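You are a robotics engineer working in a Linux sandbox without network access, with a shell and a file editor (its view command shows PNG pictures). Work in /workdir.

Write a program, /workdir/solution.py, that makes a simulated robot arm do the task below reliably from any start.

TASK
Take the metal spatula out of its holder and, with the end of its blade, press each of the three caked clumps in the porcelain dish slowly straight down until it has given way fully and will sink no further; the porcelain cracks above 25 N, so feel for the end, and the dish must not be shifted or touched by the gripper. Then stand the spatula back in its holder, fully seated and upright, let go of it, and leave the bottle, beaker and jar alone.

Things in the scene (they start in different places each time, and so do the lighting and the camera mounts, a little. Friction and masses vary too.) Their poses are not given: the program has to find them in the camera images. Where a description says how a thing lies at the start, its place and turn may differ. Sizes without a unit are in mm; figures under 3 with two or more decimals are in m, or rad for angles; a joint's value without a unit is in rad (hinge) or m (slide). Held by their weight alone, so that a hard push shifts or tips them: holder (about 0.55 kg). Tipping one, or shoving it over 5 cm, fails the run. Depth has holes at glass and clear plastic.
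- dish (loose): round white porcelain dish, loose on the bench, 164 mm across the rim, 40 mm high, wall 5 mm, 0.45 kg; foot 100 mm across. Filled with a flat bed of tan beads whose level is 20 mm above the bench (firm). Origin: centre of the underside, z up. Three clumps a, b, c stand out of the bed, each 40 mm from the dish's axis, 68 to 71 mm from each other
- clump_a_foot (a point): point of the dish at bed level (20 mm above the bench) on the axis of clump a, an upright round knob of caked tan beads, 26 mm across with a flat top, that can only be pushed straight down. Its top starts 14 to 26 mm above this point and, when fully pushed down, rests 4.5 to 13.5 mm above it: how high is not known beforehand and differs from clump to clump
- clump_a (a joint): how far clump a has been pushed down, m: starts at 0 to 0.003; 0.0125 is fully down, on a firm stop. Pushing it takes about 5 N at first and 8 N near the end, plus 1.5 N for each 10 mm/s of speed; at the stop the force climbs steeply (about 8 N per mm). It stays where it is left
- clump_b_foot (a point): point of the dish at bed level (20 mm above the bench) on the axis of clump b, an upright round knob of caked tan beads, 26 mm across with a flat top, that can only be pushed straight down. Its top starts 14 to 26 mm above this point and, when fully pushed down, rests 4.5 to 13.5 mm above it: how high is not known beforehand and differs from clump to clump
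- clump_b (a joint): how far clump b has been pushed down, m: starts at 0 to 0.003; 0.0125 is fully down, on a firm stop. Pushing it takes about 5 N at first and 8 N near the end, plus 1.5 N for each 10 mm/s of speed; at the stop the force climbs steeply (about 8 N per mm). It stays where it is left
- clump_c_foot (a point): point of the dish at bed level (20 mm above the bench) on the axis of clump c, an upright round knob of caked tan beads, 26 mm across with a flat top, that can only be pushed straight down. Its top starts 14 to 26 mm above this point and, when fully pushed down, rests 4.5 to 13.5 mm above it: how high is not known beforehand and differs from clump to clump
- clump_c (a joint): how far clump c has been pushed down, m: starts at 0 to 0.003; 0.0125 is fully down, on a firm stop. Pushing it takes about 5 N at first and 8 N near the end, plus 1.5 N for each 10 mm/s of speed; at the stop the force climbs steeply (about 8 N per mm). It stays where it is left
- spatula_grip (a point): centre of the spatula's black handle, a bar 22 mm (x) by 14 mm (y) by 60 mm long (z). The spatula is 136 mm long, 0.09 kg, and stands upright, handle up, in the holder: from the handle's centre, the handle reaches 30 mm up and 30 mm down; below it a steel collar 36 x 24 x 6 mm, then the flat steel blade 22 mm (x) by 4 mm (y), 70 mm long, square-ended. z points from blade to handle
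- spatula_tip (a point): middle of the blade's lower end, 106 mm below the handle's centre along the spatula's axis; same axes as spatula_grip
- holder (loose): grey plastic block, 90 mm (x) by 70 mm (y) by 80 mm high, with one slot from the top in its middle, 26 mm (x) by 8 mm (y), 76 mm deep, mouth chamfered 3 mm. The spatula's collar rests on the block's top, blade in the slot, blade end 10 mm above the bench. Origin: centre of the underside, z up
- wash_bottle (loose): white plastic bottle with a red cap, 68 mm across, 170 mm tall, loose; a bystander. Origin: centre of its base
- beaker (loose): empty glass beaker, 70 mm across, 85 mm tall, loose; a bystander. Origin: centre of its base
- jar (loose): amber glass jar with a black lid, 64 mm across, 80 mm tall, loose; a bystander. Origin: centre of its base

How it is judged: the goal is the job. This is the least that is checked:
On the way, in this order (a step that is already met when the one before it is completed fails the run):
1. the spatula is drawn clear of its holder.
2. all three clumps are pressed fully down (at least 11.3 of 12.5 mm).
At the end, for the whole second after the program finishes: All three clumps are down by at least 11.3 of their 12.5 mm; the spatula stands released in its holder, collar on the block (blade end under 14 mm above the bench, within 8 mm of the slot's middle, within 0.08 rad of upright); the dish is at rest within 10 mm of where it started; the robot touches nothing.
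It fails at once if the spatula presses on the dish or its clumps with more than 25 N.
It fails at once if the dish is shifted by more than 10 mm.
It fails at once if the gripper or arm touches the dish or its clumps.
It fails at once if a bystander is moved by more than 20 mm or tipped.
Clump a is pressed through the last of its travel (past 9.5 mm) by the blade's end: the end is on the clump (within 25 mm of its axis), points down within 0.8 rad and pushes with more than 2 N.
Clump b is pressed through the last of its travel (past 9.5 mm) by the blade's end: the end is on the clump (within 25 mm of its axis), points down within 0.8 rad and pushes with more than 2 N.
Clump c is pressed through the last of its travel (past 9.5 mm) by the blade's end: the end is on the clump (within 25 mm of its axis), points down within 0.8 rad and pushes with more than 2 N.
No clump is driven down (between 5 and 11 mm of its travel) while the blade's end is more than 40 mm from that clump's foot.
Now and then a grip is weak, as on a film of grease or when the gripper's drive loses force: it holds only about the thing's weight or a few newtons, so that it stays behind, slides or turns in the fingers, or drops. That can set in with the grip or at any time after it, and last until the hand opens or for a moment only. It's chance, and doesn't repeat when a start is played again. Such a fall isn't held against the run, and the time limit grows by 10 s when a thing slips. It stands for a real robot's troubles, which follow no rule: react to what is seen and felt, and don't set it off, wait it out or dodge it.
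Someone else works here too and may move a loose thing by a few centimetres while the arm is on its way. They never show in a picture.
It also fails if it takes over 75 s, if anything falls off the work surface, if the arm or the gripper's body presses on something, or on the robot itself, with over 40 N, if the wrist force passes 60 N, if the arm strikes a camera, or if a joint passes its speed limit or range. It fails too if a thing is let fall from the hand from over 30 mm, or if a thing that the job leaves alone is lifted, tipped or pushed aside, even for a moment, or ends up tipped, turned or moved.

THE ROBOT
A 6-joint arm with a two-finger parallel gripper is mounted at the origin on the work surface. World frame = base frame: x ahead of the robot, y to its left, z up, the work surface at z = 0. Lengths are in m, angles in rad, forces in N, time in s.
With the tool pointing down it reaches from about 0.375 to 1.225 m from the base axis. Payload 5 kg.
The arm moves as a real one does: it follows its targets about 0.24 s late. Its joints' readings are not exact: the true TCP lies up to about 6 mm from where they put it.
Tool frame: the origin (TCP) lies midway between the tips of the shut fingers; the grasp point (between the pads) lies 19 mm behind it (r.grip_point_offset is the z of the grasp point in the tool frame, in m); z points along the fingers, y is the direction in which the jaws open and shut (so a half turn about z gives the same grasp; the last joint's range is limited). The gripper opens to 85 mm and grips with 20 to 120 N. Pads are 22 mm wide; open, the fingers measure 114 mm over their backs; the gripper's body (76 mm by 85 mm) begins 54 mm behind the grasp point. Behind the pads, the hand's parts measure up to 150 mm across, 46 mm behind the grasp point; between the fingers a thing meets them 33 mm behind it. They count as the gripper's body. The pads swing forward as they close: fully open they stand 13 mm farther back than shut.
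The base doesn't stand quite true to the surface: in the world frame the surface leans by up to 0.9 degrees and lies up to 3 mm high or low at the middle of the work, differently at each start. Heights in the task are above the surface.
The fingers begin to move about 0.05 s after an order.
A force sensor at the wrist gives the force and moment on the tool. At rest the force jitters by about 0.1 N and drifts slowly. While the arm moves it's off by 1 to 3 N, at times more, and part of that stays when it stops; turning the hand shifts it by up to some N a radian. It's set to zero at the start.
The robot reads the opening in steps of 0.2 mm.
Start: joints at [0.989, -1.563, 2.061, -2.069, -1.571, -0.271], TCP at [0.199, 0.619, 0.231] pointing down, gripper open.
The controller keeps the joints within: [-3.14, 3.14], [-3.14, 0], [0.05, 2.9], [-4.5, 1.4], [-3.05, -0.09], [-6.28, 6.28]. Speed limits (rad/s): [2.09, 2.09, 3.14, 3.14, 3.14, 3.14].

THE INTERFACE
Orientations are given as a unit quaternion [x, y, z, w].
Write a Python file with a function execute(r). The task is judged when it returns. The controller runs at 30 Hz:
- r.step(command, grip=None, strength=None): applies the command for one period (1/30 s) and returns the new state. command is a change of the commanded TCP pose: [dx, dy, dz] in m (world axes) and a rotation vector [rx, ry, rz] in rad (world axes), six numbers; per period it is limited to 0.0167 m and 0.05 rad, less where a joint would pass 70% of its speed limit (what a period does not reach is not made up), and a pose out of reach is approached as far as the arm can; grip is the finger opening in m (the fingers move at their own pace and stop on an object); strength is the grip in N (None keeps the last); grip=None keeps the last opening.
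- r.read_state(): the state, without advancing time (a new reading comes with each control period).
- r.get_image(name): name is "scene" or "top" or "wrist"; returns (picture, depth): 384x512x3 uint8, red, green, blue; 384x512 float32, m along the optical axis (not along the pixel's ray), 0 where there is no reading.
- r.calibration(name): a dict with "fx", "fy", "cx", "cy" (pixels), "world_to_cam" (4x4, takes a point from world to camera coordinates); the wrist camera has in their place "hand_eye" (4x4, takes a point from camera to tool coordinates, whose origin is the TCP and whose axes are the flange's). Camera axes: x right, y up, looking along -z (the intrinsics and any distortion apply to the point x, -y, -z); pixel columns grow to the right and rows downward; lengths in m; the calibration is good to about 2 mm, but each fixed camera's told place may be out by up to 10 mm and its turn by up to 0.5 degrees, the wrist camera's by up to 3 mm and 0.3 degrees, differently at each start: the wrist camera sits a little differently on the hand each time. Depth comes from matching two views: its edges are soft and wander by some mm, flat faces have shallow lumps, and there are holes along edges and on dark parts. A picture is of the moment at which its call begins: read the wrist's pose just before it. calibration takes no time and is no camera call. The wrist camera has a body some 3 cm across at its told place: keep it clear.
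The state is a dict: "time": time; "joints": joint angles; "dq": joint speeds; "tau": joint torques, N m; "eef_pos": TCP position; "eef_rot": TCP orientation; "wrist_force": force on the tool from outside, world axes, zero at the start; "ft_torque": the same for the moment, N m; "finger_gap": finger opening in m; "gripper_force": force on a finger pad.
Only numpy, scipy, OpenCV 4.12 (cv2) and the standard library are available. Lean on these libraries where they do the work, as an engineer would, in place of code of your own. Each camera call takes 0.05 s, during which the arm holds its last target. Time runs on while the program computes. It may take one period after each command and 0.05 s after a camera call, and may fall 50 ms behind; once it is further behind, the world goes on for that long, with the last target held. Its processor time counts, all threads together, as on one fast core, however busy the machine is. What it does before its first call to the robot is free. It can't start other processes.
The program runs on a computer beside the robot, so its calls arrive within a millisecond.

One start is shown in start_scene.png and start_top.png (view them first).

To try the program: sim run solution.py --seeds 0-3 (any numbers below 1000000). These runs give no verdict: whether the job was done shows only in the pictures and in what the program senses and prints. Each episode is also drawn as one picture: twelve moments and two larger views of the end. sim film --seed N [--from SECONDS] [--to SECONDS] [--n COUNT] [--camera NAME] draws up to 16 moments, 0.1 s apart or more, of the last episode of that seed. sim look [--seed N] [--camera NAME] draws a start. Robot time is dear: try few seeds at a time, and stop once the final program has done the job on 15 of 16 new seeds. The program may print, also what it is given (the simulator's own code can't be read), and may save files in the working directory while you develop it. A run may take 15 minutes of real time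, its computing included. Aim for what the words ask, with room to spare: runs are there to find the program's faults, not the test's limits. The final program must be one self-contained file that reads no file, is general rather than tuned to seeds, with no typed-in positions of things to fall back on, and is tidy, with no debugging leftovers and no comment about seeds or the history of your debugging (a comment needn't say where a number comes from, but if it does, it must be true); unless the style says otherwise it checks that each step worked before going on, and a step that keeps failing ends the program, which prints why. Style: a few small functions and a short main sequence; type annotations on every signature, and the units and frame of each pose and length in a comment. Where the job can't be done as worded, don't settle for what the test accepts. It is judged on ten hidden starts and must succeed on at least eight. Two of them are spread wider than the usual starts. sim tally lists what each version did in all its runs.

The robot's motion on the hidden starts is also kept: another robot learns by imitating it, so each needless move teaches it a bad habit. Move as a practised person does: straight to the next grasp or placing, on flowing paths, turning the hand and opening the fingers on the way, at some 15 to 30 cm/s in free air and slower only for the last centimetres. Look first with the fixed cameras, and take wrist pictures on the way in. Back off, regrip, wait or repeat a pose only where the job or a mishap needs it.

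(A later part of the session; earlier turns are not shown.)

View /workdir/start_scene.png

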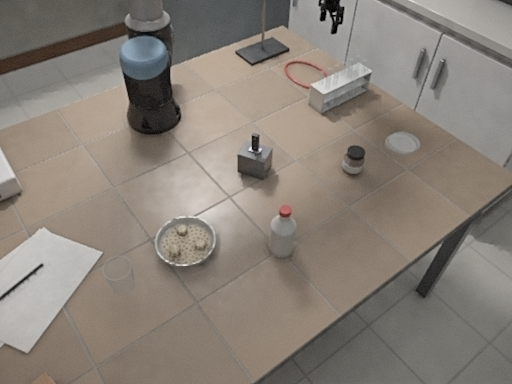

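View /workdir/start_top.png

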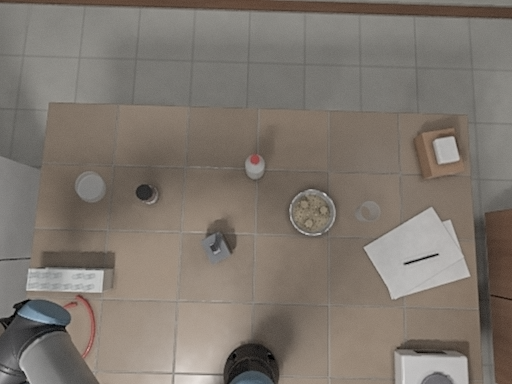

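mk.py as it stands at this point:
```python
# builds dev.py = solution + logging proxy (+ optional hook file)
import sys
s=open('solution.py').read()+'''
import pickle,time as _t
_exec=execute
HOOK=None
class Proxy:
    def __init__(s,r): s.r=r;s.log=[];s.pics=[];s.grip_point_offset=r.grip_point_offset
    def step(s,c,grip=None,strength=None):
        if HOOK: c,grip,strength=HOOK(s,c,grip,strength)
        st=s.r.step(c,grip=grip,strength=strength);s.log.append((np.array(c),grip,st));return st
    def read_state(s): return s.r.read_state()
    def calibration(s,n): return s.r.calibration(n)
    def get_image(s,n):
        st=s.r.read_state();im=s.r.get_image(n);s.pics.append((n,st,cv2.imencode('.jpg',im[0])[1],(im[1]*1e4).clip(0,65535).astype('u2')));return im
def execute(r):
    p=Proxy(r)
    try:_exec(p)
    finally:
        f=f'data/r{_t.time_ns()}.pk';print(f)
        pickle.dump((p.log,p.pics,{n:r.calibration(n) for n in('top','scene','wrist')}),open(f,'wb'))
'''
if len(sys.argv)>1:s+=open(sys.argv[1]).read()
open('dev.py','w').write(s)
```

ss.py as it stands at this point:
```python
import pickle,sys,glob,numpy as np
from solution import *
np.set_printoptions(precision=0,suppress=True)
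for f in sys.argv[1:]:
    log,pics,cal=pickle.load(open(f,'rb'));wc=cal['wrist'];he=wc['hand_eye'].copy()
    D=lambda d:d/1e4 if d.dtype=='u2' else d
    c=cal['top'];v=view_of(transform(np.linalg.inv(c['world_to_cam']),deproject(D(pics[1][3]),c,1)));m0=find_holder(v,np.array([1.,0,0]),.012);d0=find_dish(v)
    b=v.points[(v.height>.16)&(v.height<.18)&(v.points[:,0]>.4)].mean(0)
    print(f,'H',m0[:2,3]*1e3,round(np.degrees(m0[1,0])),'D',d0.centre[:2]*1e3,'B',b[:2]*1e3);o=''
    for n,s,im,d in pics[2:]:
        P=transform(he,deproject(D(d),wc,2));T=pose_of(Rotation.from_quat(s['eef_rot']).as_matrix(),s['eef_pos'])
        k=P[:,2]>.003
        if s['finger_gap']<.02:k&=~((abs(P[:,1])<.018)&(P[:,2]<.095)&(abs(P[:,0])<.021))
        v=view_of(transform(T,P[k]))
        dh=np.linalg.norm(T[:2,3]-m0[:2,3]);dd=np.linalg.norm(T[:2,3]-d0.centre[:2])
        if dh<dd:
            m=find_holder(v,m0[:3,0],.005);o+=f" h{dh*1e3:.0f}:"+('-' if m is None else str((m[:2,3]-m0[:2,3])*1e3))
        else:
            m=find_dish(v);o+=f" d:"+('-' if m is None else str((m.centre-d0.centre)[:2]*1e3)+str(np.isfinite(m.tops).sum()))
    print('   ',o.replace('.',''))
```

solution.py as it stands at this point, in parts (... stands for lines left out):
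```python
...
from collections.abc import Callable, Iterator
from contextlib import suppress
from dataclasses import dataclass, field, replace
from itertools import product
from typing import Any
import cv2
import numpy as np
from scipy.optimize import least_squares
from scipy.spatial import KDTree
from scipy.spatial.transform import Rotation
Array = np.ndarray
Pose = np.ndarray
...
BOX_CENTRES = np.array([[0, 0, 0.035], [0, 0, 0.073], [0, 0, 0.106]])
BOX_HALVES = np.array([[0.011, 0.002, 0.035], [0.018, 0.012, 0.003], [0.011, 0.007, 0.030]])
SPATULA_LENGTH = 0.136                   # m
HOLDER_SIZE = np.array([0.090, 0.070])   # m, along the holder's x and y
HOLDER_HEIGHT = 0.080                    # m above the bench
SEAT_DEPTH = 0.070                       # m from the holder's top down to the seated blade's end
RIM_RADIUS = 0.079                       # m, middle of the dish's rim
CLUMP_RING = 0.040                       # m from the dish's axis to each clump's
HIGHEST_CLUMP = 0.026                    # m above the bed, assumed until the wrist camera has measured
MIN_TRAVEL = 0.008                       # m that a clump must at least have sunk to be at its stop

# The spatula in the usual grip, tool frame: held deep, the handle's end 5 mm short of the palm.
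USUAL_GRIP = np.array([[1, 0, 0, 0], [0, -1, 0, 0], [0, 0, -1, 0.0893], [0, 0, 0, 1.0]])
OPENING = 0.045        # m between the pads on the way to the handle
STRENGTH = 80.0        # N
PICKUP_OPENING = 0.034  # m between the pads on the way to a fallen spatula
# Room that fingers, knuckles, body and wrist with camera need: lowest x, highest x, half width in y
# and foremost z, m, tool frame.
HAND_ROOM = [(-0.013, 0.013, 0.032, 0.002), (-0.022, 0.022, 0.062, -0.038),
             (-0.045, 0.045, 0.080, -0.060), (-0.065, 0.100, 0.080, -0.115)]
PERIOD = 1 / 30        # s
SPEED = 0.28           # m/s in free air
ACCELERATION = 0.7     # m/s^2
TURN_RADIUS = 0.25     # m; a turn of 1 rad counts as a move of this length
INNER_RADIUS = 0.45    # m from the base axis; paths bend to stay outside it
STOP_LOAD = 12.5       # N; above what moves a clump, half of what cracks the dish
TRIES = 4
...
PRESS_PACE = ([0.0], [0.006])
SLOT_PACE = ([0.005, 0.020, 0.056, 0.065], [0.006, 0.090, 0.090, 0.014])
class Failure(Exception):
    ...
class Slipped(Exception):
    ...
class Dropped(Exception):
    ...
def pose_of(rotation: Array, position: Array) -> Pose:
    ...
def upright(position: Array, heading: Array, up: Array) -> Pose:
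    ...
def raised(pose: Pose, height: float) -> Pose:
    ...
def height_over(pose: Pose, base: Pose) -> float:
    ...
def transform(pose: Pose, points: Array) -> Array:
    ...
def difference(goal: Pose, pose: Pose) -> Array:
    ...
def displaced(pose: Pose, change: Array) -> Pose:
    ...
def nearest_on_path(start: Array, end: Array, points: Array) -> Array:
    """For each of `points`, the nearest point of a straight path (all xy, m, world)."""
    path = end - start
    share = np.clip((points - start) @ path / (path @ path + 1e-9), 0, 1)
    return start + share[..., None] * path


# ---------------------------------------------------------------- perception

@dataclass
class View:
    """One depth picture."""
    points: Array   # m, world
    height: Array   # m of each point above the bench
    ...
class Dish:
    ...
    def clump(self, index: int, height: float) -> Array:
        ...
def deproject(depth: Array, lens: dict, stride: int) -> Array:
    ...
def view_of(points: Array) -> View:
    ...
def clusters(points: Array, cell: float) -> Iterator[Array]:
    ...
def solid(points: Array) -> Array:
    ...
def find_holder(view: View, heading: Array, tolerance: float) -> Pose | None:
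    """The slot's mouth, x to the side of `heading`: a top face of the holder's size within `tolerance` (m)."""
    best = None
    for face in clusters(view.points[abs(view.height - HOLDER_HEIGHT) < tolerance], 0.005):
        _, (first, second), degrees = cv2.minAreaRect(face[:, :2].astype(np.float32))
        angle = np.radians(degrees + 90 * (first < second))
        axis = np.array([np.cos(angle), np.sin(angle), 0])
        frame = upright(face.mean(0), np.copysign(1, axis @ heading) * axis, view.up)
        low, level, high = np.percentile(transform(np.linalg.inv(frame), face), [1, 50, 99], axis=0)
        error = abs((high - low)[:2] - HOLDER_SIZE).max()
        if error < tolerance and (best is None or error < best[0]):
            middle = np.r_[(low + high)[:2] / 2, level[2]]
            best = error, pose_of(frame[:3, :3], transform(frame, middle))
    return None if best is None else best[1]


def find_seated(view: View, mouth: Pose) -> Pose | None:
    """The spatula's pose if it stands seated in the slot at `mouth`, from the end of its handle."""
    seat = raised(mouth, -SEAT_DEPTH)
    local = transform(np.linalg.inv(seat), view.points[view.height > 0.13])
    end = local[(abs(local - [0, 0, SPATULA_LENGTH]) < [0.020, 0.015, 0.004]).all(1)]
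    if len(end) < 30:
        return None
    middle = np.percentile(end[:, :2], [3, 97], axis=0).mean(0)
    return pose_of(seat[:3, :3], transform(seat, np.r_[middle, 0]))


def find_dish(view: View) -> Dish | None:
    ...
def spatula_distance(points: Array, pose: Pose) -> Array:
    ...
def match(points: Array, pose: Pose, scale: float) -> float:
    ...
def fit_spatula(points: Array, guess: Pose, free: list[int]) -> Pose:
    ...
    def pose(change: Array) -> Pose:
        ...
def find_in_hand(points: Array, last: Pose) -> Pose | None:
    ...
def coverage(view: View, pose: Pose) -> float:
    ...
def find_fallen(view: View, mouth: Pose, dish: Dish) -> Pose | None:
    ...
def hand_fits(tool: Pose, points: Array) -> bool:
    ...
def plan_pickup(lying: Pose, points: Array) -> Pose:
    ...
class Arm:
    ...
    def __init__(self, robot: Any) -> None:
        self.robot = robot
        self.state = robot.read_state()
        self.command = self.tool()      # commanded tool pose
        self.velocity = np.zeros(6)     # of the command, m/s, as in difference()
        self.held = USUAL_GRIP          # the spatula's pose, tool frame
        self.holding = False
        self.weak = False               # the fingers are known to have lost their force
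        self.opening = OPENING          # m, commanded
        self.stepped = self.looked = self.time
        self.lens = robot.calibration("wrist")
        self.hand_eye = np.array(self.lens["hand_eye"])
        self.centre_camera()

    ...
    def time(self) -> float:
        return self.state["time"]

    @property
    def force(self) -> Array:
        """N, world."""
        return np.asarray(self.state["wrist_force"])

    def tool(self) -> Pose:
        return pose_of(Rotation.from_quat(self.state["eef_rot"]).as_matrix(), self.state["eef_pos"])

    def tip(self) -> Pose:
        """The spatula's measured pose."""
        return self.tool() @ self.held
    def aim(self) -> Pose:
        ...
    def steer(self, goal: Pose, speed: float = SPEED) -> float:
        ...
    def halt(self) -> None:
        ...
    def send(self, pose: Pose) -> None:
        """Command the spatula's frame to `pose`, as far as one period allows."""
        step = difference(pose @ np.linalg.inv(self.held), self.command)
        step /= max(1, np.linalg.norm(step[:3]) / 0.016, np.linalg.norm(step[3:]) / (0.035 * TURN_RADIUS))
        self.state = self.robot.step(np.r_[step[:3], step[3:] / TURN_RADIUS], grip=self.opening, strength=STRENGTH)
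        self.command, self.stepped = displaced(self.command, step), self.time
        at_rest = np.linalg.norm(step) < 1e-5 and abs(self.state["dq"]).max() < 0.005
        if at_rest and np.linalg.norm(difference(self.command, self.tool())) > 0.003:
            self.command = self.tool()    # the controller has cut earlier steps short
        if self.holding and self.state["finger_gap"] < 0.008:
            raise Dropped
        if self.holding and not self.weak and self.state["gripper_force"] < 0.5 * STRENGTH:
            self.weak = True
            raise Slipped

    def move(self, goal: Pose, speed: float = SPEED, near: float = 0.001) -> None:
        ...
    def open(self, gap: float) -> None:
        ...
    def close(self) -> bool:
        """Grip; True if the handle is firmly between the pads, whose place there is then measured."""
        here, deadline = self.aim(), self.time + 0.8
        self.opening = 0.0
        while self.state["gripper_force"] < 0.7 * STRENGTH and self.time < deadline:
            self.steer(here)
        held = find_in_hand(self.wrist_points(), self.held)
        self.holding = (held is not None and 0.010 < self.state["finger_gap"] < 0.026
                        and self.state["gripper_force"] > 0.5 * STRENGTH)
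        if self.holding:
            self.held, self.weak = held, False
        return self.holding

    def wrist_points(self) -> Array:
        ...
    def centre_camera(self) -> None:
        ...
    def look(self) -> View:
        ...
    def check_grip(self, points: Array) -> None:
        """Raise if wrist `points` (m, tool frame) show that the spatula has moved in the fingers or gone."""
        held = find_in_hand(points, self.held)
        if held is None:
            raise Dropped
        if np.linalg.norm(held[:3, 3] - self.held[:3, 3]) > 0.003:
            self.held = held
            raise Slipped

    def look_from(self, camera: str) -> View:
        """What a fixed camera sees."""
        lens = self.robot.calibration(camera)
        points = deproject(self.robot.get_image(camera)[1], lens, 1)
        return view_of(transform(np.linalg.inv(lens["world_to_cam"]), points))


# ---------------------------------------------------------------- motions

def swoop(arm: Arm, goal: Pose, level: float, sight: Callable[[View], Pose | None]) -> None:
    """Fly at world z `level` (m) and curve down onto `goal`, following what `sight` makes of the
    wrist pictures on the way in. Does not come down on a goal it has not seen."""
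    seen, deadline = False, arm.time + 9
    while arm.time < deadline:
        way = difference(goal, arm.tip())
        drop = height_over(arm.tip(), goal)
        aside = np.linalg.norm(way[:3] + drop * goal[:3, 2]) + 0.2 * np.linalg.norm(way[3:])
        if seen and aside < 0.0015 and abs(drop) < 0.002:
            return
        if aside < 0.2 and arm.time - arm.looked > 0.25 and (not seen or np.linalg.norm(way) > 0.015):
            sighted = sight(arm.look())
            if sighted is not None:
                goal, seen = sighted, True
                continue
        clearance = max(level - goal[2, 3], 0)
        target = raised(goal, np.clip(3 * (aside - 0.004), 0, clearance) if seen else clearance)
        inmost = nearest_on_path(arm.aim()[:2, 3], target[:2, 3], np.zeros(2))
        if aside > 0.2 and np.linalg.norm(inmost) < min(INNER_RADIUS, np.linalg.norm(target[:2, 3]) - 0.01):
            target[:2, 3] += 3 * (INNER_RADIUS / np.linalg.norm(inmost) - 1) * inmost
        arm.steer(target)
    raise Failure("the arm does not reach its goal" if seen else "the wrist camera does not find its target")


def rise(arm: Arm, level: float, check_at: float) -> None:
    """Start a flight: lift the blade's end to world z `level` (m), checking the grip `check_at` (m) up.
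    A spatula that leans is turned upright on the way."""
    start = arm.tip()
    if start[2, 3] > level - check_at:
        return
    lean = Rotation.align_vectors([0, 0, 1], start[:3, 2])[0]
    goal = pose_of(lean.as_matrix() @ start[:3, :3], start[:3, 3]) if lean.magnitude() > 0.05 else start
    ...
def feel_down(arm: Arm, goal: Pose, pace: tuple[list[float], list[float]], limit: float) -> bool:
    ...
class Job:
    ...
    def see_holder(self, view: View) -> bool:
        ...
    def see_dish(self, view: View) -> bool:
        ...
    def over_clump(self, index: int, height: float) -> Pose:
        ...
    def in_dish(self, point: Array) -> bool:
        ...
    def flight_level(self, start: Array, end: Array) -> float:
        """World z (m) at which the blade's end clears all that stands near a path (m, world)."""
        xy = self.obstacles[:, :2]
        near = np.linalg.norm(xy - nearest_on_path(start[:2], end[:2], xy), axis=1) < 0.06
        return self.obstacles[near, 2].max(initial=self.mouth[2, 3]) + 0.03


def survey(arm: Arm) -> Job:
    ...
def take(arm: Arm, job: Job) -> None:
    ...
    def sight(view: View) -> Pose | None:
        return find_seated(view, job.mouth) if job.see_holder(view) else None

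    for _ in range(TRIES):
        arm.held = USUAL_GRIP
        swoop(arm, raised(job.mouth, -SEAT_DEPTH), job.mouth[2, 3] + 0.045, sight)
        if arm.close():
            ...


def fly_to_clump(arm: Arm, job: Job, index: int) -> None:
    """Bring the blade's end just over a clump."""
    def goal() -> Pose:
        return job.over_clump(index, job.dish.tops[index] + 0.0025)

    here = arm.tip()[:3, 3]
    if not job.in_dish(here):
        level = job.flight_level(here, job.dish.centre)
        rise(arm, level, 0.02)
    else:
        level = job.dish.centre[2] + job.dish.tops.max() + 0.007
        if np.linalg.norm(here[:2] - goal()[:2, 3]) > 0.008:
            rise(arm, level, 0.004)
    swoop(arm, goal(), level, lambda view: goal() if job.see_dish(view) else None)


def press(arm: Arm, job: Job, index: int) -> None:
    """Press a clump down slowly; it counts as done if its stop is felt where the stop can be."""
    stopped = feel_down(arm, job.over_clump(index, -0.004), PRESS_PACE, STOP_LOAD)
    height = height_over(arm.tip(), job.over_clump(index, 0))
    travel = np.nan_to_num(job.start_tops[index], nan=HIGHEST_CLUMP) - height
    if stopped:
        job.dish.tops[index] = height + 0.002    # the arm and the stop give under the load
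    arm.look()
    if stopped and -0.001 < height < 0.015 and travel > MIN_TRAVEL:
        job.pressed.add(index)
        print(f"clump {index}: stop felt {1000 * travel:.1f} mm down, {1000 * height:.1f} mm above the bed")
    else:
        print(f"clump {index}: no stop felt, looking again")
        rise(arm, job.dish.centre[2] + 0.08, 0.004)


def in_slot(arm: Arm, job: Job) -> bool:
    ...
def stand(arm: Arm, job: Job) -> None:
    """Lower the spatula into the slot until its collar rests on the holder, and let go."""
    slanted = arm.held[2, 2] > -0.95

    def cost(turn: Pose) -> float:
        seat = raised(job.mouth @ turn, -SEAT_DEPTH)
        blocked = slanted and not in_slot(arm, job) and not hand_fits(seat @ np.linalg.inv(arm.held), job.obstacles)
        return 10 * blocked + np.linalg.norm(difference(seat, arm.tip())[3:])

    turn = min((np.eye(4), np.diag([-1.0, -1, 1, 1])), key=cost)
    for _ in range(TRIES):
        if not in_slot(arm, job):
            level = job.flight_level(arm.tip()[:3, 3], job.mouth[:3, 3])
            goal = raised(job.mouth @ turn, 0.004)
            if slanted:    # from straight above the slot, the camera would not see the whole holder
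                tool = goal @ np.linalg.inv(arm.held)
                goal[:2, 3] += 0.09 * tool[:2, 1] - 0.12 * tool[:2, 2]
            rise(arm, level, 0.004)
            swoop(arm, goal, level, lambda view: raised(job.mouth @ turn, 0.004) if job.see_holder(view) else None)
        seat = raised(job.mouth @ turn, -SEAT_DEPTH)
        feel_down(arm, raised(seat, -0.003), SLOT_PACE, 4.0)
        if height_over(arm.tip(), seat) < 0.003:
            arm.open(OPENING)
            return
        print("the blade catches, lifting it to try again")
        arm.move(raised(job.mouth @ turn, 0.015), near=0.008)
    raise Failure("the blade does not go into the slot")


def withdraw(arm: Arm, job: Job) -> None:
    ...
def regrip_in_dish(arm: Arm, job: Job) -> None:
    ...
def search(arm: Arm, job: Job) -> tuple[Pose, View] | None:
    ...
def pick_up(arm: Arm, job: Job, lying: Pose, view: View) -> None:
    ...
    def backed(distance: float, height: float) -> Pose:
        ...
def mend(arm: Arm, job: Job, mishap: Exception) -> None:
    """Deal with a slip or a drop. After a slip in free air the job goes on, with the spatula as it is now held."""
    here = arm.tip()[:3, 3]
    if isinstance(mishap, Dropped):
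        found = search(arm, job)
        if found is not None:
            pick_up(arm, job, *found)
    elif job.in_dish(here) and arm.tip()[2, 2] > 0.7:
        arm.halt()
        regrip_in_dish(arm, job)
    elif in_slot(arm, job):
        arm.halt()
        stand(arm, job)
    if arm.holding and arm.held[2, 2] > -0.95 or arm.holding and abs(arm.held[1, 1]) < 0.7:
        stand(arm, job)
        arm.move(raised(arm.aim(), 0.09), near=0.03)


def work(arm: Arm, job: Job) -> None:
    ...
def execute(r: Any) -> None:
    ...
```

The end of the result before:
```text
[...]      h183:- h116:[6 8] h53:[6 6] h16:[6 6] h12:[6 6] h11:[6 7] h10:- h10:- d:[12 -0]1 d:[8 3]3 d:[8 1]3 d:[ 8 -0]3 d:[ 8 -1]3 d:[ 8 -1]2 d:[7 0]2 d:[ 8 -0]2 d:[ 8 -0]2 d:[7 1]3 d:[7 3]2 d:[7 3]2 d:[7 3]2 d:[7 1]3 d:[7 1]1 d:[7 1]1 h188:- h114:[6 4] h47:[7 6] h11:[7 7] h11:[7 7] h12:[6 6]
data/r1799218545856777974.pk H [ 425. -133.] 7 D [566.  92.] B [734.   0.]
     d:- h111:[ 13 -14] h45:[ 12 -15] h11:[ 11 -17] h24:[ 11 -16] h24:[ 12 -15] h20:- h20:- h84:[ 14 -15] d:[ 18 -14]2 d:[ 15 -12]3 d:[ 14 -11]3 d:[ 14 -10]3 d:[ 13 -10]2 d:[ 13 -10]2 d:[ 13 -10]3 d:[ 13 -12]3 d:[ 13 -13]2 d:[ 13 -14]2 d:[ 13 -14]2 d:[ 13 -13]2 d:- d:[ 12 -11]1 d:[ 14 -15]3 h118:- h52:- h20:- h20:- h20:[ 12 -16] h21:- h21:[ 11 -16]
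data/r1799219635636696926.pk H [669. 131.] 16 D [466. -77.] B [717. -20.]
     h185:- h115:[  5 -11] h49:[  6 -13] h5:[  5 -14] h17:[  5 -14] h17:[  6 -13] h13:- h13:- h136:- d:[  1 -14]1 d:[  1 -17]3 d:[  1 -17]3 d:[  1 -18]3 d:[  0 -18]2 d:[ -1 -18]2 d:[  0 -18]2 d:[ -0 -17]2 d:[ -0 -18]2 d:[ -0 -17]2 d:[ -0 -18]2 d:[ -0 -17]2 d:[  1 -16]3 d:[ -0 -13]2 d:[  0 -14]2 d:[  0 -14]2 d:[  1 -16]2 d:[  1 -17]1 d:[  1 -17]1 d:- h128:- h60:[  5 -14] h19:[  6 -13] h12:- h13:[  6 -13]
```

```bash
cd /workdir; cat > s2.py <<'E'
import pickle,sys,glob,numpy as np,cv2
from solution import *
np.set_printoptions(precision=1,suppress=True)
out=[]
for f in sys.argv[1:]:
    log,pics,cal=pickle.load(open(f,'rb'));wc=cal['wrist'];he=wc['hand_eye'].copy()
    k0=[i for i,p in enumerate(pics) if p[1]['time']>20 and p[1]['eef_pos'][2]>.19][0]
    for n,s,im,d in pics[k0:k0+6]:
        P=transform(he,deproject(d,wc,2));T=pose_of(Rotation.from_quat(s['eef_rot']).as_matrix(),s['eef_pos'])
        k=(P[:,2]>.003)&(spatula_distance(P,USUAL_GRIP)>.003);v=view_of(transform(T,P[k]));img=im[...,::-1].copy()
        for face in clusters(v.points[abs(v.height-.08)<.005],.005):
            _,(a,b),deg=cv2.minAreaRect(face[:,:2].astype('f4'));an=np.radians(deg+90*(a<b));fr=upright(face.mean(0),np.array([np.cos(an),np.sin(an),0]),v.up)
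            lo,hi=np.percentile(transform(np.linalg.inv(fr),face),[1,99],axis=0);print(round(s['time'],2),len(face),(hi-lo)*1e3,round(a*1e3),round(b*1e3),round(np.degrees(an)))
            for x,y,z in transform(np.linalg.inv(T@he),face):img[int(wc['cy']+wc['fy']*y/z)%384,int(wc['cx']-wc['fx']*x/z)%512]=(0,0,255)
        out.append(img)
while len(out)%3:out.append(out[0]*0)
cv2.imwrite('m.png',np.vstack([np.hstack(out[i:i+3]) for i in range(0,len(out),3)]))
E
python3 s2.py data/r1799218439714592030.pk data/r1799218545856777974.pk
```

View /workdir/m.png

```text
22.75 960 [55.3 50.7  5.4] 60 56 24
23.03 2151 [69.1 70.5  5.2] 75 80 112
23.32 2144 [84.7 67.4  5.1] 88 71 24
23.6 2340 [84.4 67.4  5.2] 90 69 23
23.88 2503 [84.7 66.2  5. ] 90 69 24
24.17 2518 [84.3 66.7  5. ] 90 69 24
21.42 120 [32.3 11.6  5.1] 35 12 54
21.42 160 [44.3 13.4  8.7] 50 14 74
21.7 1208 [67.  48.1  6.1] 52 72 98
21.98 1524 [75.1 63.8  6.1] 81 69 7
22.27 2211 [77.8 66.9  5.4] 83 70 7
22.55 2494 [84.9 66.9  5. ] 90 70 8
22.83 2504 [85.  66.7  5.2] 90 70 8
```

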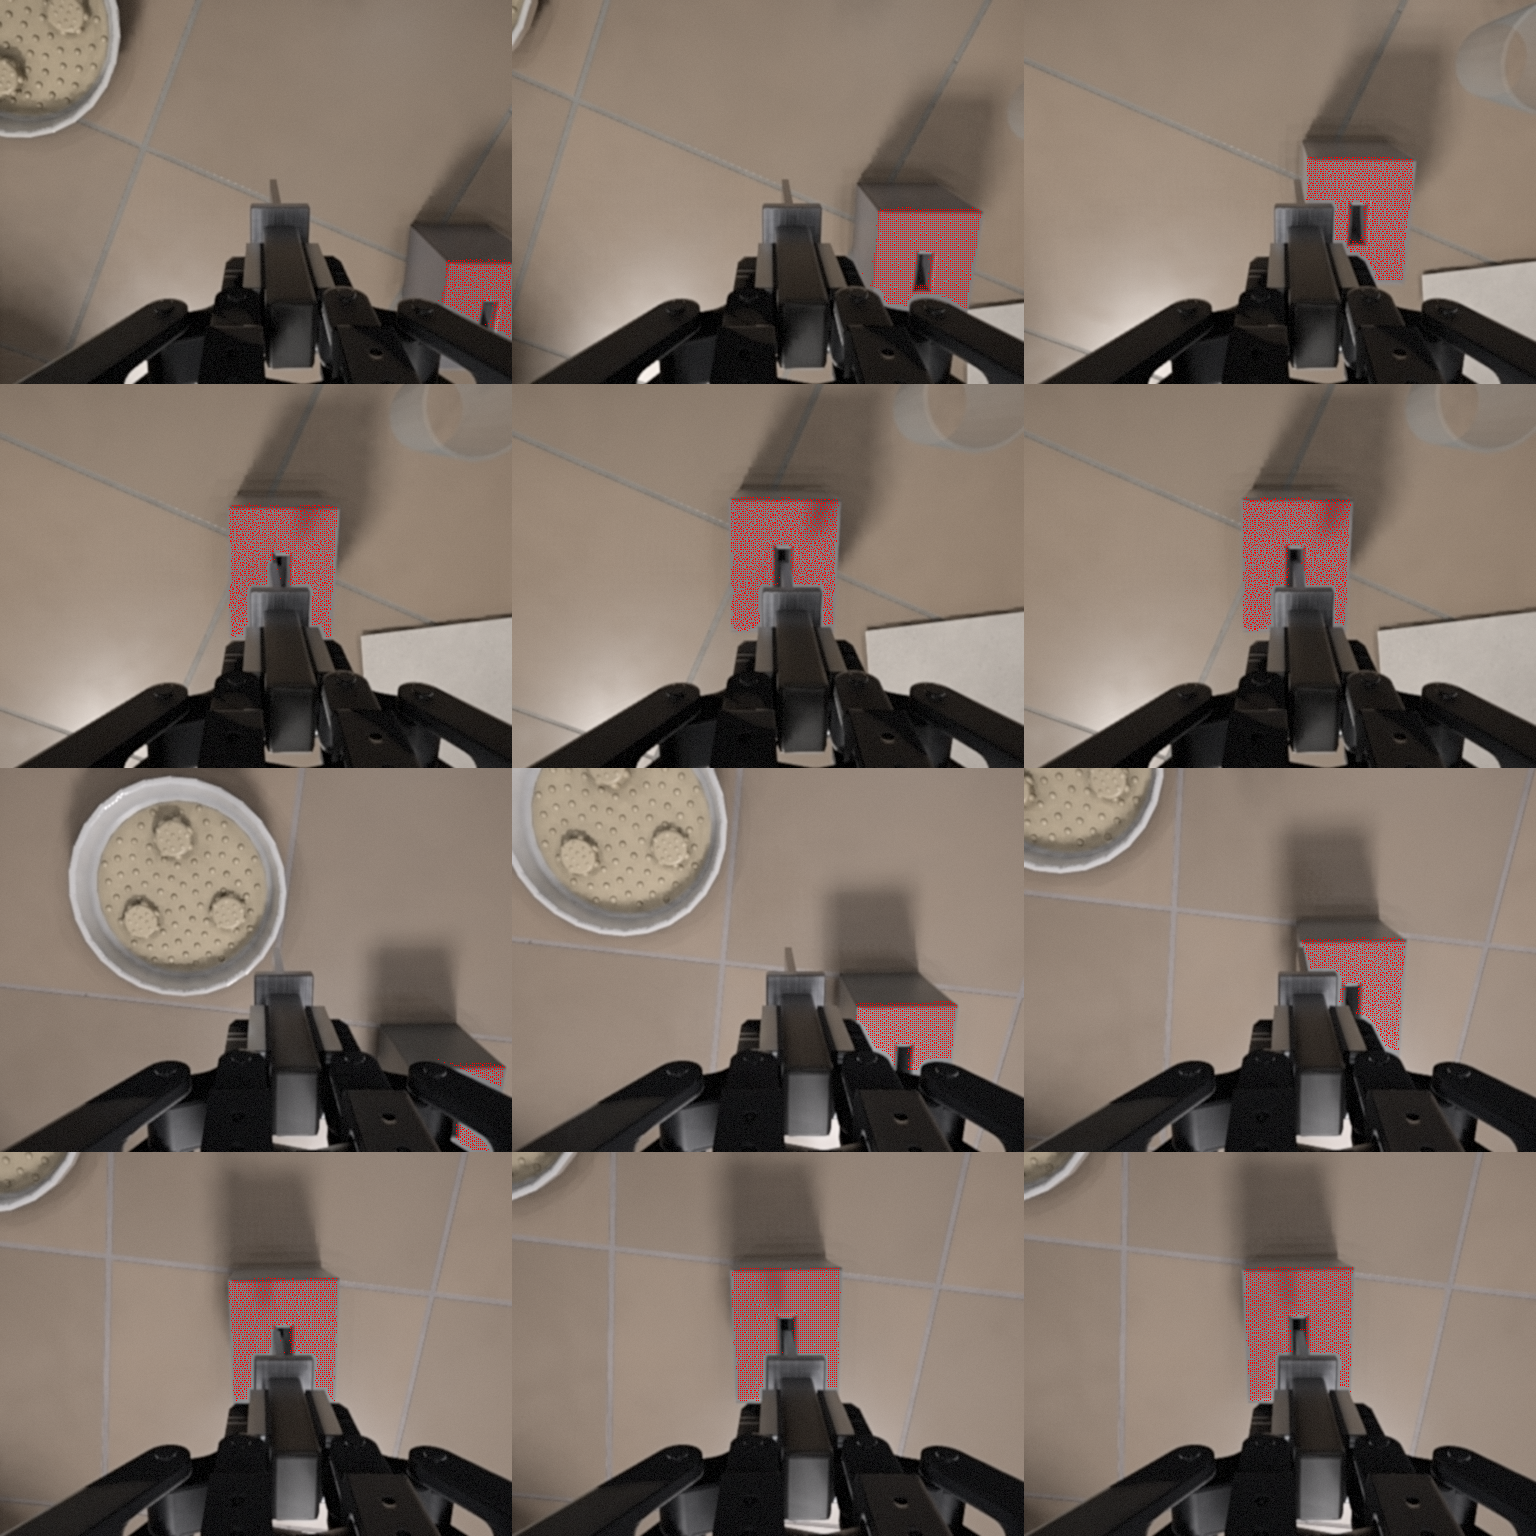

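```bash
cd /workdir; python3 - <<'E'
s=open('solution.py').read()
def rep(a,b):
    global s
    assert s.count(a)==1,(s.count(a),a)
    s=s.replace(a,b)
def between(a,b,new):
    global s
    i=s.index(a);j=s.index(b,i);s=s[:i]+new+s[j:]
rep("face), [1, 50, 99], axis=0)","face), [0.2, 50, 99.8], axis=0)")
rep("initial=self.mouth[2, 3]) + 0.03","initial=self.mouth[2, 3]) + 0.038")
rep("held deep, the handle's end 5 mm short of the palm.","held deep, the handle's end a little short of the palm.")
rep("[0.020, 0.015, 0.004]","[0.05, 0.05, 0.004]")
rep('''"""The spatula's pose if it stands seated in the slot at `mouth`, from the end of its handle."""''','''"""The spatula's pose if it stands seated in a slot at or near `mouth`, from the end of its handle."""''')
rep('''    if len(end) < 30:
        return None
    middle = np.percentile(end[:, :2], [3, 97], axis=0).mean(0)
    return pose_of(seat[:3, :3], transform(seat, np.r_[middle, 0]))
''','''    if len(end) < 30:
        return None
    low, high = np.percentile(end[:, :2], [3, 97], axis=0)
    if abs(high - low - 2 * BOX_HALVES[2, :2]).max() > 0.007:
        return None
    return pose_of(seat[:3, :3], transform(seat, np.r_[(low + high) / 2, 0]))
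''')
rep('''        return find_seated(view, job.mouth) if job.see_holder(view) else None
''','''        job.see_holder(view)
        seat = find_seated(view, job.mouth)
        if seat is not None:
            job.mouth = raised(seat, SEAT_DEPTH)
        return seat
''')
# weak-grip bookkeeping
rep('''        if self.holding and not self.weak and self.state["gripper_force"] < 0.5 * STRENGTH:
            self.weak = True
            raise Slipped
''','''        was_weak, self.weak = self.weak, self.holding and self.state["gripper_force"] < 0.5 * STRENGTH
        if self.weak and not was_weak:
            raise Slipped
''')
rep("# the fingers are known to have lost their force","# the fingers hold the spatula but have lost their force")
rep("self.held, self.weak = held, False","self.held = held")
between("        if np.linalg.norm(held[:3, 3] - self.held","    def look_from",'''        shift = np.linalg.norm(held[:3, 3] - self.held[:3, 3])
        if shift > 0.0015:    # more than the measurement's noise
            self.held = held
        if shift > 0.003:
            raise Slipped

''')
rep('''    stopped = feel_down(arm, job.over_clump(index, -0.004)''','''    if arm.weak:
        raise Slipped
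    stopped = feel_down(arm, job.over_clump(index, -0.004)''')
between("    here = arm.tip()[:3, 3]\n    if not job.in_dish","def press(",'''    here = arm.tip()[:3, 3]
    if np.linalg.norm(here - goal()[:3, 3]) < 0.008:
        arm.move(goal(), near=0.0015)
        return
    if job.in_dish(here):
        level, check_at = job.dish.centre[2] + job.dish.tops.max() + 0.007, 0.004
    else:
        level, check_at = job.flight_level(here, job.dish.centre), 0.02
    rise(arm, level, check_at)
    swoop(arm, goal(), level, lambda view: goal() if job.see_dish(view) else None)


''')
between("def swoop(","def rise(",'''def swoop(arm: Arm, goal: Pose, level: float, sight: Callable[[View], Pose | None]) -> None:
    """Fly at world z `level` (m) and curve down onto `goal`, following what `sight` makes of the
    wrist pictures on the way in. Does not come down on a goal it has not seen."""
    seen, deadline = False, arm.time + 10
    detours = [(-0.07, 0, 0.03), (0.04, 0.08, 0), (0, -0.16, 0)]    # m, tool axes: for a view past the hand
    while arm.time < deadline:
        way = difference(goal, arm.tip())
        drop = height_over(arm.tip(), goal)
        aside = np.linalg.norm(way[:3] + drop * goal[:3, 2]) + 0.2 * np.linalg.norm(way[3:])
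        if seen and aside < 0.0015 and abs(drop) < 0.002:
            return
        if aside < 0.2 and arm.time - arm.looked > 0.25 and (not seen or np.linalg.norm(way) > 0.015):
            sighted = sight(arm.look())
            if sighted is not None:
                goal, seen = sighted, True
                continue
            if not seen and aside < 0.002 and detours:
                x, y, up = detours.pop(0)
                goal = displaced(goal, np.r_[arm.tool()[:2, :2] @ [x, y], 0, 0, 0, 0])
                level += up
        clearance = max(level - goal[2, 3], 0)
        target = raised(goal, np.clip(3 * (aside - 0.004), 0, clearance) if seen else clearance)
        arm.steer(around_base(arm.aim(), target) if aside > 0.2 else target)
    raise Failure("the arm does not reach its goal" if seen else "the wrist camera does not find its target")


''')
rep('''# ---------------------------------------------------------------- perception''','''def around_base(start: Pose, goal: Pose) -> Pose:
    """`goal`, or a pose farther out to head for as long as the straight way passes too near the base."""
    inmost = nearest_on_path(start[:2, 3], goal[:2, 3], np.zeros(2))
    radius = np.linalg.norm(inmost)
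    if radius > min(INNER_RADIUS, np.linalg.norm(goal[:2, 3]) - 0.01):
        return goal
    return displaced(goal, np.r_[3 * (INNER_RADIUS / radius - 1) * inmost, 0, 0, 0, 0])


# ---------------------------------------------------------------- perception''')
rep('''    def tool(self) -> Pose:''','''    @property
    def slanted(self) -> bool:
        """Whether the spatula is held much otherwise than in the usual grip."""
        return np.linalg.norm(difference(self.held, USUAL_GRIP)[3:]) > 0.35 * TURN_RADIUS

    def tool(self) -> Pose:''')
rep('''    slanted = arm.held[2, 2] > -0.95

''','')
rep("blocked = slanted and","blocked = arm.slanted and")
rep("            if slanted: ","            if arm.slanted: ")
rep("    if arm.holding and arm.held[2, 2] > -0.95 or arm.holding and abs(arm.held[1, 1]) < 0.7:","    if arm.holding and arm.slanted:    # a proper grip is to be had in the holder")
open('solution.py','w').write(s)
E
python3 mk.py; sed -n '/^def survey/,$p' solution.py; wc -l solution.py; OMP_NUM_THREADS=1 python3 ss.py data/r1799218439714592030.pk data/r1799218545856777974.pk data/r1799218443181188004.pk | sed 's/ d:[^h]*/ /g'
```

```text
def survey(arm: Arm) -> Job:
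    """Find the holder, the dish and what stands in the way, with the fixed cameras."""
    for camera in ("top", "scene") * 2:
        view = arm.look_from(camera)
        mouth, dish = find_holder(view, np.array([1.0, 0, 0]), 0.012), find_dish(view)
        if mouth is not None and dish is not None:
            dish.tops = np.full(3, HIGHEST_CLUMP)
            tall = view.points[(view.height > 0.09) & (view.height < 0.25)]
            return Job(mouth, dish, tall[np.linalg.norm(tall[:, :2] - mouth[:2, 3], axis=1) > 0.05])
    raise Failure("the fixed cameras do not show both the holder and the dish")


def take(arm: Arm, job: Job) -> None:
    """Grip the handle from above."""
    def sight(view: View) -> Pose | None:
        job.see_holder(view)
        seat = find_seated(view, job.mouth)
        if seat is not None:
            job.mouth = raised(seat, SEAT_DEPTH)
        return seat

    for _ in range(TRIES):
        arm.held = USUAL_GRIP
        swoop(arm, raised(job.mouth, -SEAT_DEPTH), job.mouth[2, 3] + 0.045, sight)
        if arm.close():
            return
        arm.open(OPENING)
    raise Failure("the handle cannot be gripped firmly")


def fly_to_clump(arm: Arm, job: Job, index: int) -> None:
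    """Bring the blade's end just over a clump."""
    def goal() -> Pose:
        return job.over_clump(index, job.dish.tops[index] + 0.0025)

    here = arm.tip()[:3, 3]
    if np.linalg.norm(here - goal()[:3, 3]) < 0.008:
        arm.move(goal(), near=0.0015)
        return
    if job.in_dish(here):
        level, check_at = job.dish.centre[2] + job.dish.tops.max() + 0.007, 0.004
    else:
        level, check_at = job.flight_level(here, job.dish.centre), 0.02
    rise(arm, level, check_at)
    swoop(arm, goal(), level, lambda view: goal() if job.see_dish(view) else None)


def press(arm: Arm, job: Job, index: int) -> None:
    """Press a clump down slowly; it counts as done if its stop is felt where the stop can be."""
    if arm.weak:
        raise Slipped
    stopped = feel_down(arm, job.over_clump(index, -0.004), PRESS_PACE, STOP_LOAD)
    height = height_over(arm.tip(), job.over_clump(index, 0))
    travel = np.nan_to_num(job.start_tops[index], nan=HIGHEST_CLUMP) - height
    if stopped:
        job.dish.tops[index] = height + 0.002    # the arm and the stop give under the load
    arm.look()
    if stopped and -0.001 < height < 0.015 and travel > MIN_TRAVEL:
        job.pressed.add(index)
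        print(f"clump {index}: stop felt {1000 * travel:.1f} mm down, {1000 * height:.1f} mm above the bed")
    else:
        print(f"clump {index}: no stop felt, looking again")
        rise(arm, job.dish.centre[2] + 0.08, 0.004)


def in_slot(arm: Arm, job: Job) -> bool:
    """Whether the blade's end is inside the slot."""
    x, y, z = transform(np.linalg.inv(job.mouth), arm.tip()[:3, 3])
    return bool(max(abs(x), abs(y)) < 0.01 and z < -0.003)


def stand(arm: Arm, job: Job) -> None:
    """Lower the spatula into the slot until its collar rests on the holder, and let go."""
    def cost(turn: Pose) -> float:
        seat = raised(job.mouth @ turn, -SEAT_DEPTH)
        blocked = arm.slanted and not in_slot(arm, job) and not hand_fits(seat @ np.linalg.inv(arm.held), job.obstacles)
        return 10 * blocked + np.linalg.norm(difference(seat, arm.tip())[3:])

    turn = min((np.eye(4), np.diag([-1.0, -1, 1, 1])), key=cost)
    for _ in range(TRIES):
        if not in_slot(arm, job):
            level = job.flight_level(arm.tip()[:3, 3], job.mouth[:3, 3])
            goal = raised(job.mouth @ turn, 0.004)
            if arm.slanted:    # from straight above the slot, the camera would not see the whole holder
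                tool = goal @ np.linalg.inv(arm.held)
                goal[:2, 3] += 0.09 * tool[:2, 1] - 0.12 * tool[:2, 2]
            rise(arm, level, 0.004)
            swoop(arm, goal, level, lambda view: raised(job.mouth @ turn, 0.004) if job.see_holder(view) else None)
        seat = raised(job.mouth @ turn, -SEAT_DEPTH)
        feel_down(arm, raised(seat, -0.003), SLOT_PACE, 4.0)
        if height_over(arm.tip(), seat) < 0.003:
            arm.open(OPENING)
            return
        print("the blade catches, lifting it to try again")
        arm.move(raised(job.mouth @ turn, 0.015), near=0.008)
    raise Failure("the blade does not go into the slot")


def withdraw(arm: Arm, job: Job) -> None:
    """Lift the open hand off the spatula and check that it stands seated."""
    arm.move(pose_of(arm.aim()[:3, :3], raised(job.mouth, 0.005)[:3, 3]), near=0.004)
    if find_seated(arm.look(), job.mouth) is None:
        raise Dropped


# ---------------------------------------------------------------- mishaps

def regrip_in_dish(arm: Arm, job: Job) -> None:
    """Stand the spatula upright on the clump or bed under it, ease the fingers off and grip anew."""
    arm.move(arm.aim(), near=0.002)
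    with suppress(Slipped):
        arm.look()
    spot = upright(arm.tip()[:3, 3], job.mouth[:3, 0], job.dish.up)
    height, ground, under = height_over(spot, job.over_clump(0, 0)), 0.0, None    # m above the bed
    for index, top in enumerate(job.dish.tops):
        aside = np.linalg.norm(job.dish.clump(index, 0)[:2] - spot[:2, 3])
        if aside < 0.008 or (aside < 0.025 and height > top - 0.002):
            spot, ground, under = job.over_clump(index, height), top, index
    arm.move(spot, 0.05, near=0.003)
    feel_down(arm, raised(spot, min(ground - height, 0) - 0.003), PRESS_PACE, 3.0)
    with suppress(Slipped):
        arm.look()
    spot = upright(arm.tip()[:3, 3], job.mouth[:3, 0], job.dish.up)
    if under is not None:
        job.dish.tops[under] = height_over(spot, job.over_clump(under, 0))
    arm.open(0.028)
    arm.held = USUAL_GRIP
    arm.move(spot, 0.1, near=0.0015)
    if not arm.close():
        raise Dropped


def search(arm: Arm, job: Job) -> tuple[Pose, View] | None:
    """Look for the lost spatula: its pose and the picture that shows it, or None if it is in its holder."""
    lost_at = arm.tip()[:3, 3]
    arm.open(OPENING)
    arm.held = USUAL_GRIP
    stations = [(0, 0, 0.13), (0.11, 0, 0.16), (-0.08, 0, 0.16), (0, 0.2, 0.16), (0, -0.2, 0.16)]   # m
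    if np.linalg.norm(lost_at[:2] - job.mouth[:2, 3]) < 0.02:
        stations.insert(0, (0, 0, 0.01))
    base = pose_of(job.mouth[:3, :3], np.r_[lost_at[:2], job.mouth[2, 3]])
    clear = arm.aim()
    clear[2, 3] = max(clear[2, 3], job.mouth[2, 3] + 0.01)
    arm.move(clear, near=0.03)
    for station in stations:
        arm.move(base @ pose_of(np.eye(3), np.array(station)), near=0.008)
        view = arm.look()
        job.see_holder(view)
        if find_seated(view, job.mouth) is not None:
            return None
        centre = (find_dish(view) or job.dish).centre
        lying = find_fallen(view, job.mouth, replace(job.dish, centre=centre))
        if lying is not None:
            return lying, view
    raise Failure("the fallen spatula cannot be found")


def pick_up(arm: Arm, job: Job, lying: Pose, view: View) -> None:
    """Pick the spatula up by its handle from where it is `lying`, and lift it clear."""
    def backed(distance: float, height: float) -> Pose:
        """`lying`, moved back along the fingers and up (m)."""
        along = (lying @ np.linalg.inv(arm.held))[:3, 2]
        return pose_of(lying[:3, :3], lying[:3, 3] - distance * along + [0, 0, height])

    arm.held, arm.opening = plan_pickup(lying, np.vstack([solid(view.points), job.obstacles])), PICKUP_OPENING
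    arm.move(backed(0.04, 0.16), near=0.04)
    arm.move(backed(0.04, 0), near=0.005)
    closer = arm.look()
    points = closer.points[closer.height > 0.005]
    points = points[spatula_distance(points, lying) < 0.006]
    if len(points) < 100:
        raise Dropped
    lying = fit_spatula(points[::1 + len(points) // 400], lying, list(range(6)))
    arm.move(backed(0.01, 0), 0.08, near=0.005)
    arm.move(lying, 0.03)
    if not arm.close():
        raise Dropped
    lying = arm.tip()
    with suppress(Slipped):
        arm.move(backed(0.03, 0), 0.1, near=0.02)
    arm.move(backed(0.03, 0.09), near=0.04)


def mend(arm: Arm, job: Job, mishap: Exception) -> None:
    """Deal with a slip or a drop. After a slip in free air the job goes on, with the spatula as it is now held."""
    here = arm.tip()[:3, 3]
    if isinstance(mishap, Dropped):
        found = search(arm, job)
        if found is not None:
            pick_up(arm, job, *found)
    elif job.in_dish(here) and arm.tip()[2, 2] > 0.7:
        arm.halt()
        regrip_in_dish(arm, job)
    elif in_slot(arm, job):
        arm.halt()
        stand(arm, job)
    if arm.holding and arm.slanted:    # a proper grip is to be had in the holder
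        stand(arm, job)
        arm.move(raised(arm.aim(), 0.09), near=0.03)


def work(arm: Arm, job: Job) -> None:
    """Do whatever is left of the job."""
    if len(job.pressed) < 3 and not arm.holding:
        take(arm, job)
    for _ in range(2 + TRIES):
        if len(job.pressed) < 3:
            # The clump farthest from the wrist camera goes first, which keeps the others in view.
            index = min({0, 1, 2} - job.pressed, key=lambda i: job.dish.clump(i, 0) @ job.mouth[:3, 0])
            fly_to_clump(arm, job, index)
            press(arm, job, index)
    if arm.holding:
        stand(arm, job)
    withdraw(arm, job)
    if len(job.pressed) < 3:
        raise Failure("a clump's stop cannot be felt")


def execute(r: Any) -> None:
    """Do the job, recovering from slips and drops; prints why if it cannot."""
    arm, mishap = Arm(r), None
    try:
        job = survey(arm)
        for _ in range(3 * TRIES):
            try:
                if mishap is not None:
                    mend(arm, job, mishap)
                work(arm, job)
                print(f"done after {arm.time:.1f} s")
                return
            except (Slipped, Dropped) as event:
                mishap = event
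                print(f"{arm.time:.1f} s: spatula {type(event).__name__.lower()}")
        raise Failure("the spatula keeps slipping")
    except Failure as failure:
        print(f"stopped after {arm.time:.1f} s: {failure}")
848 solution.py
data/r1799218439714592030.pk H [ 474. -289.] 22 D [526. 114.] B [723.  15.]
     h184:- h112:[ 2 -6] h45:[ 1 -6] h5:[ 0 -7] h14:[ 0 -6] h11:[ 0 -6] h8:- h7:- h187:- h114:- h46:[ 2 -6] h6:[ 1 -6] h8:[ 0 -6] h8:[ 1 -6] h8:[ 1 -6] h8:[ 1 -6] h8:[ 1 -6] h8:[ 1 -6] h8:[ 1 -6] h8:[ 1 -6] h8:[ 1 -6]
data/r1799218545856777974.pk H [ 425. -133.] 7 D [566.  92.] B [734.   0.]
     h111:[ 13 -15] h46:[ 11 -16] h11:[ 11 -16] h24:[ 11 -16] h24:[ 12 -15] h20:- h20:- h85:[ 13 -15] h118:- h52:- h20:- h20:[ 12 -16] h20:[ 12 -16] h21:[ 12 -16] h21:[ 11 -16]
data/r1799218443181188004.pk H [ 571. -141.] -26 D [520. 100.] B [689. -58.]
     h115:- h51:[11 -7] h8:[11 -6] h17:[11 -6] h18:[11 -6] h14:- h13:[13 -6] h89:[12 -6] h61:[12 -6] h16:[12 -7] h14:[12 -7] h15:[12 -7]
```

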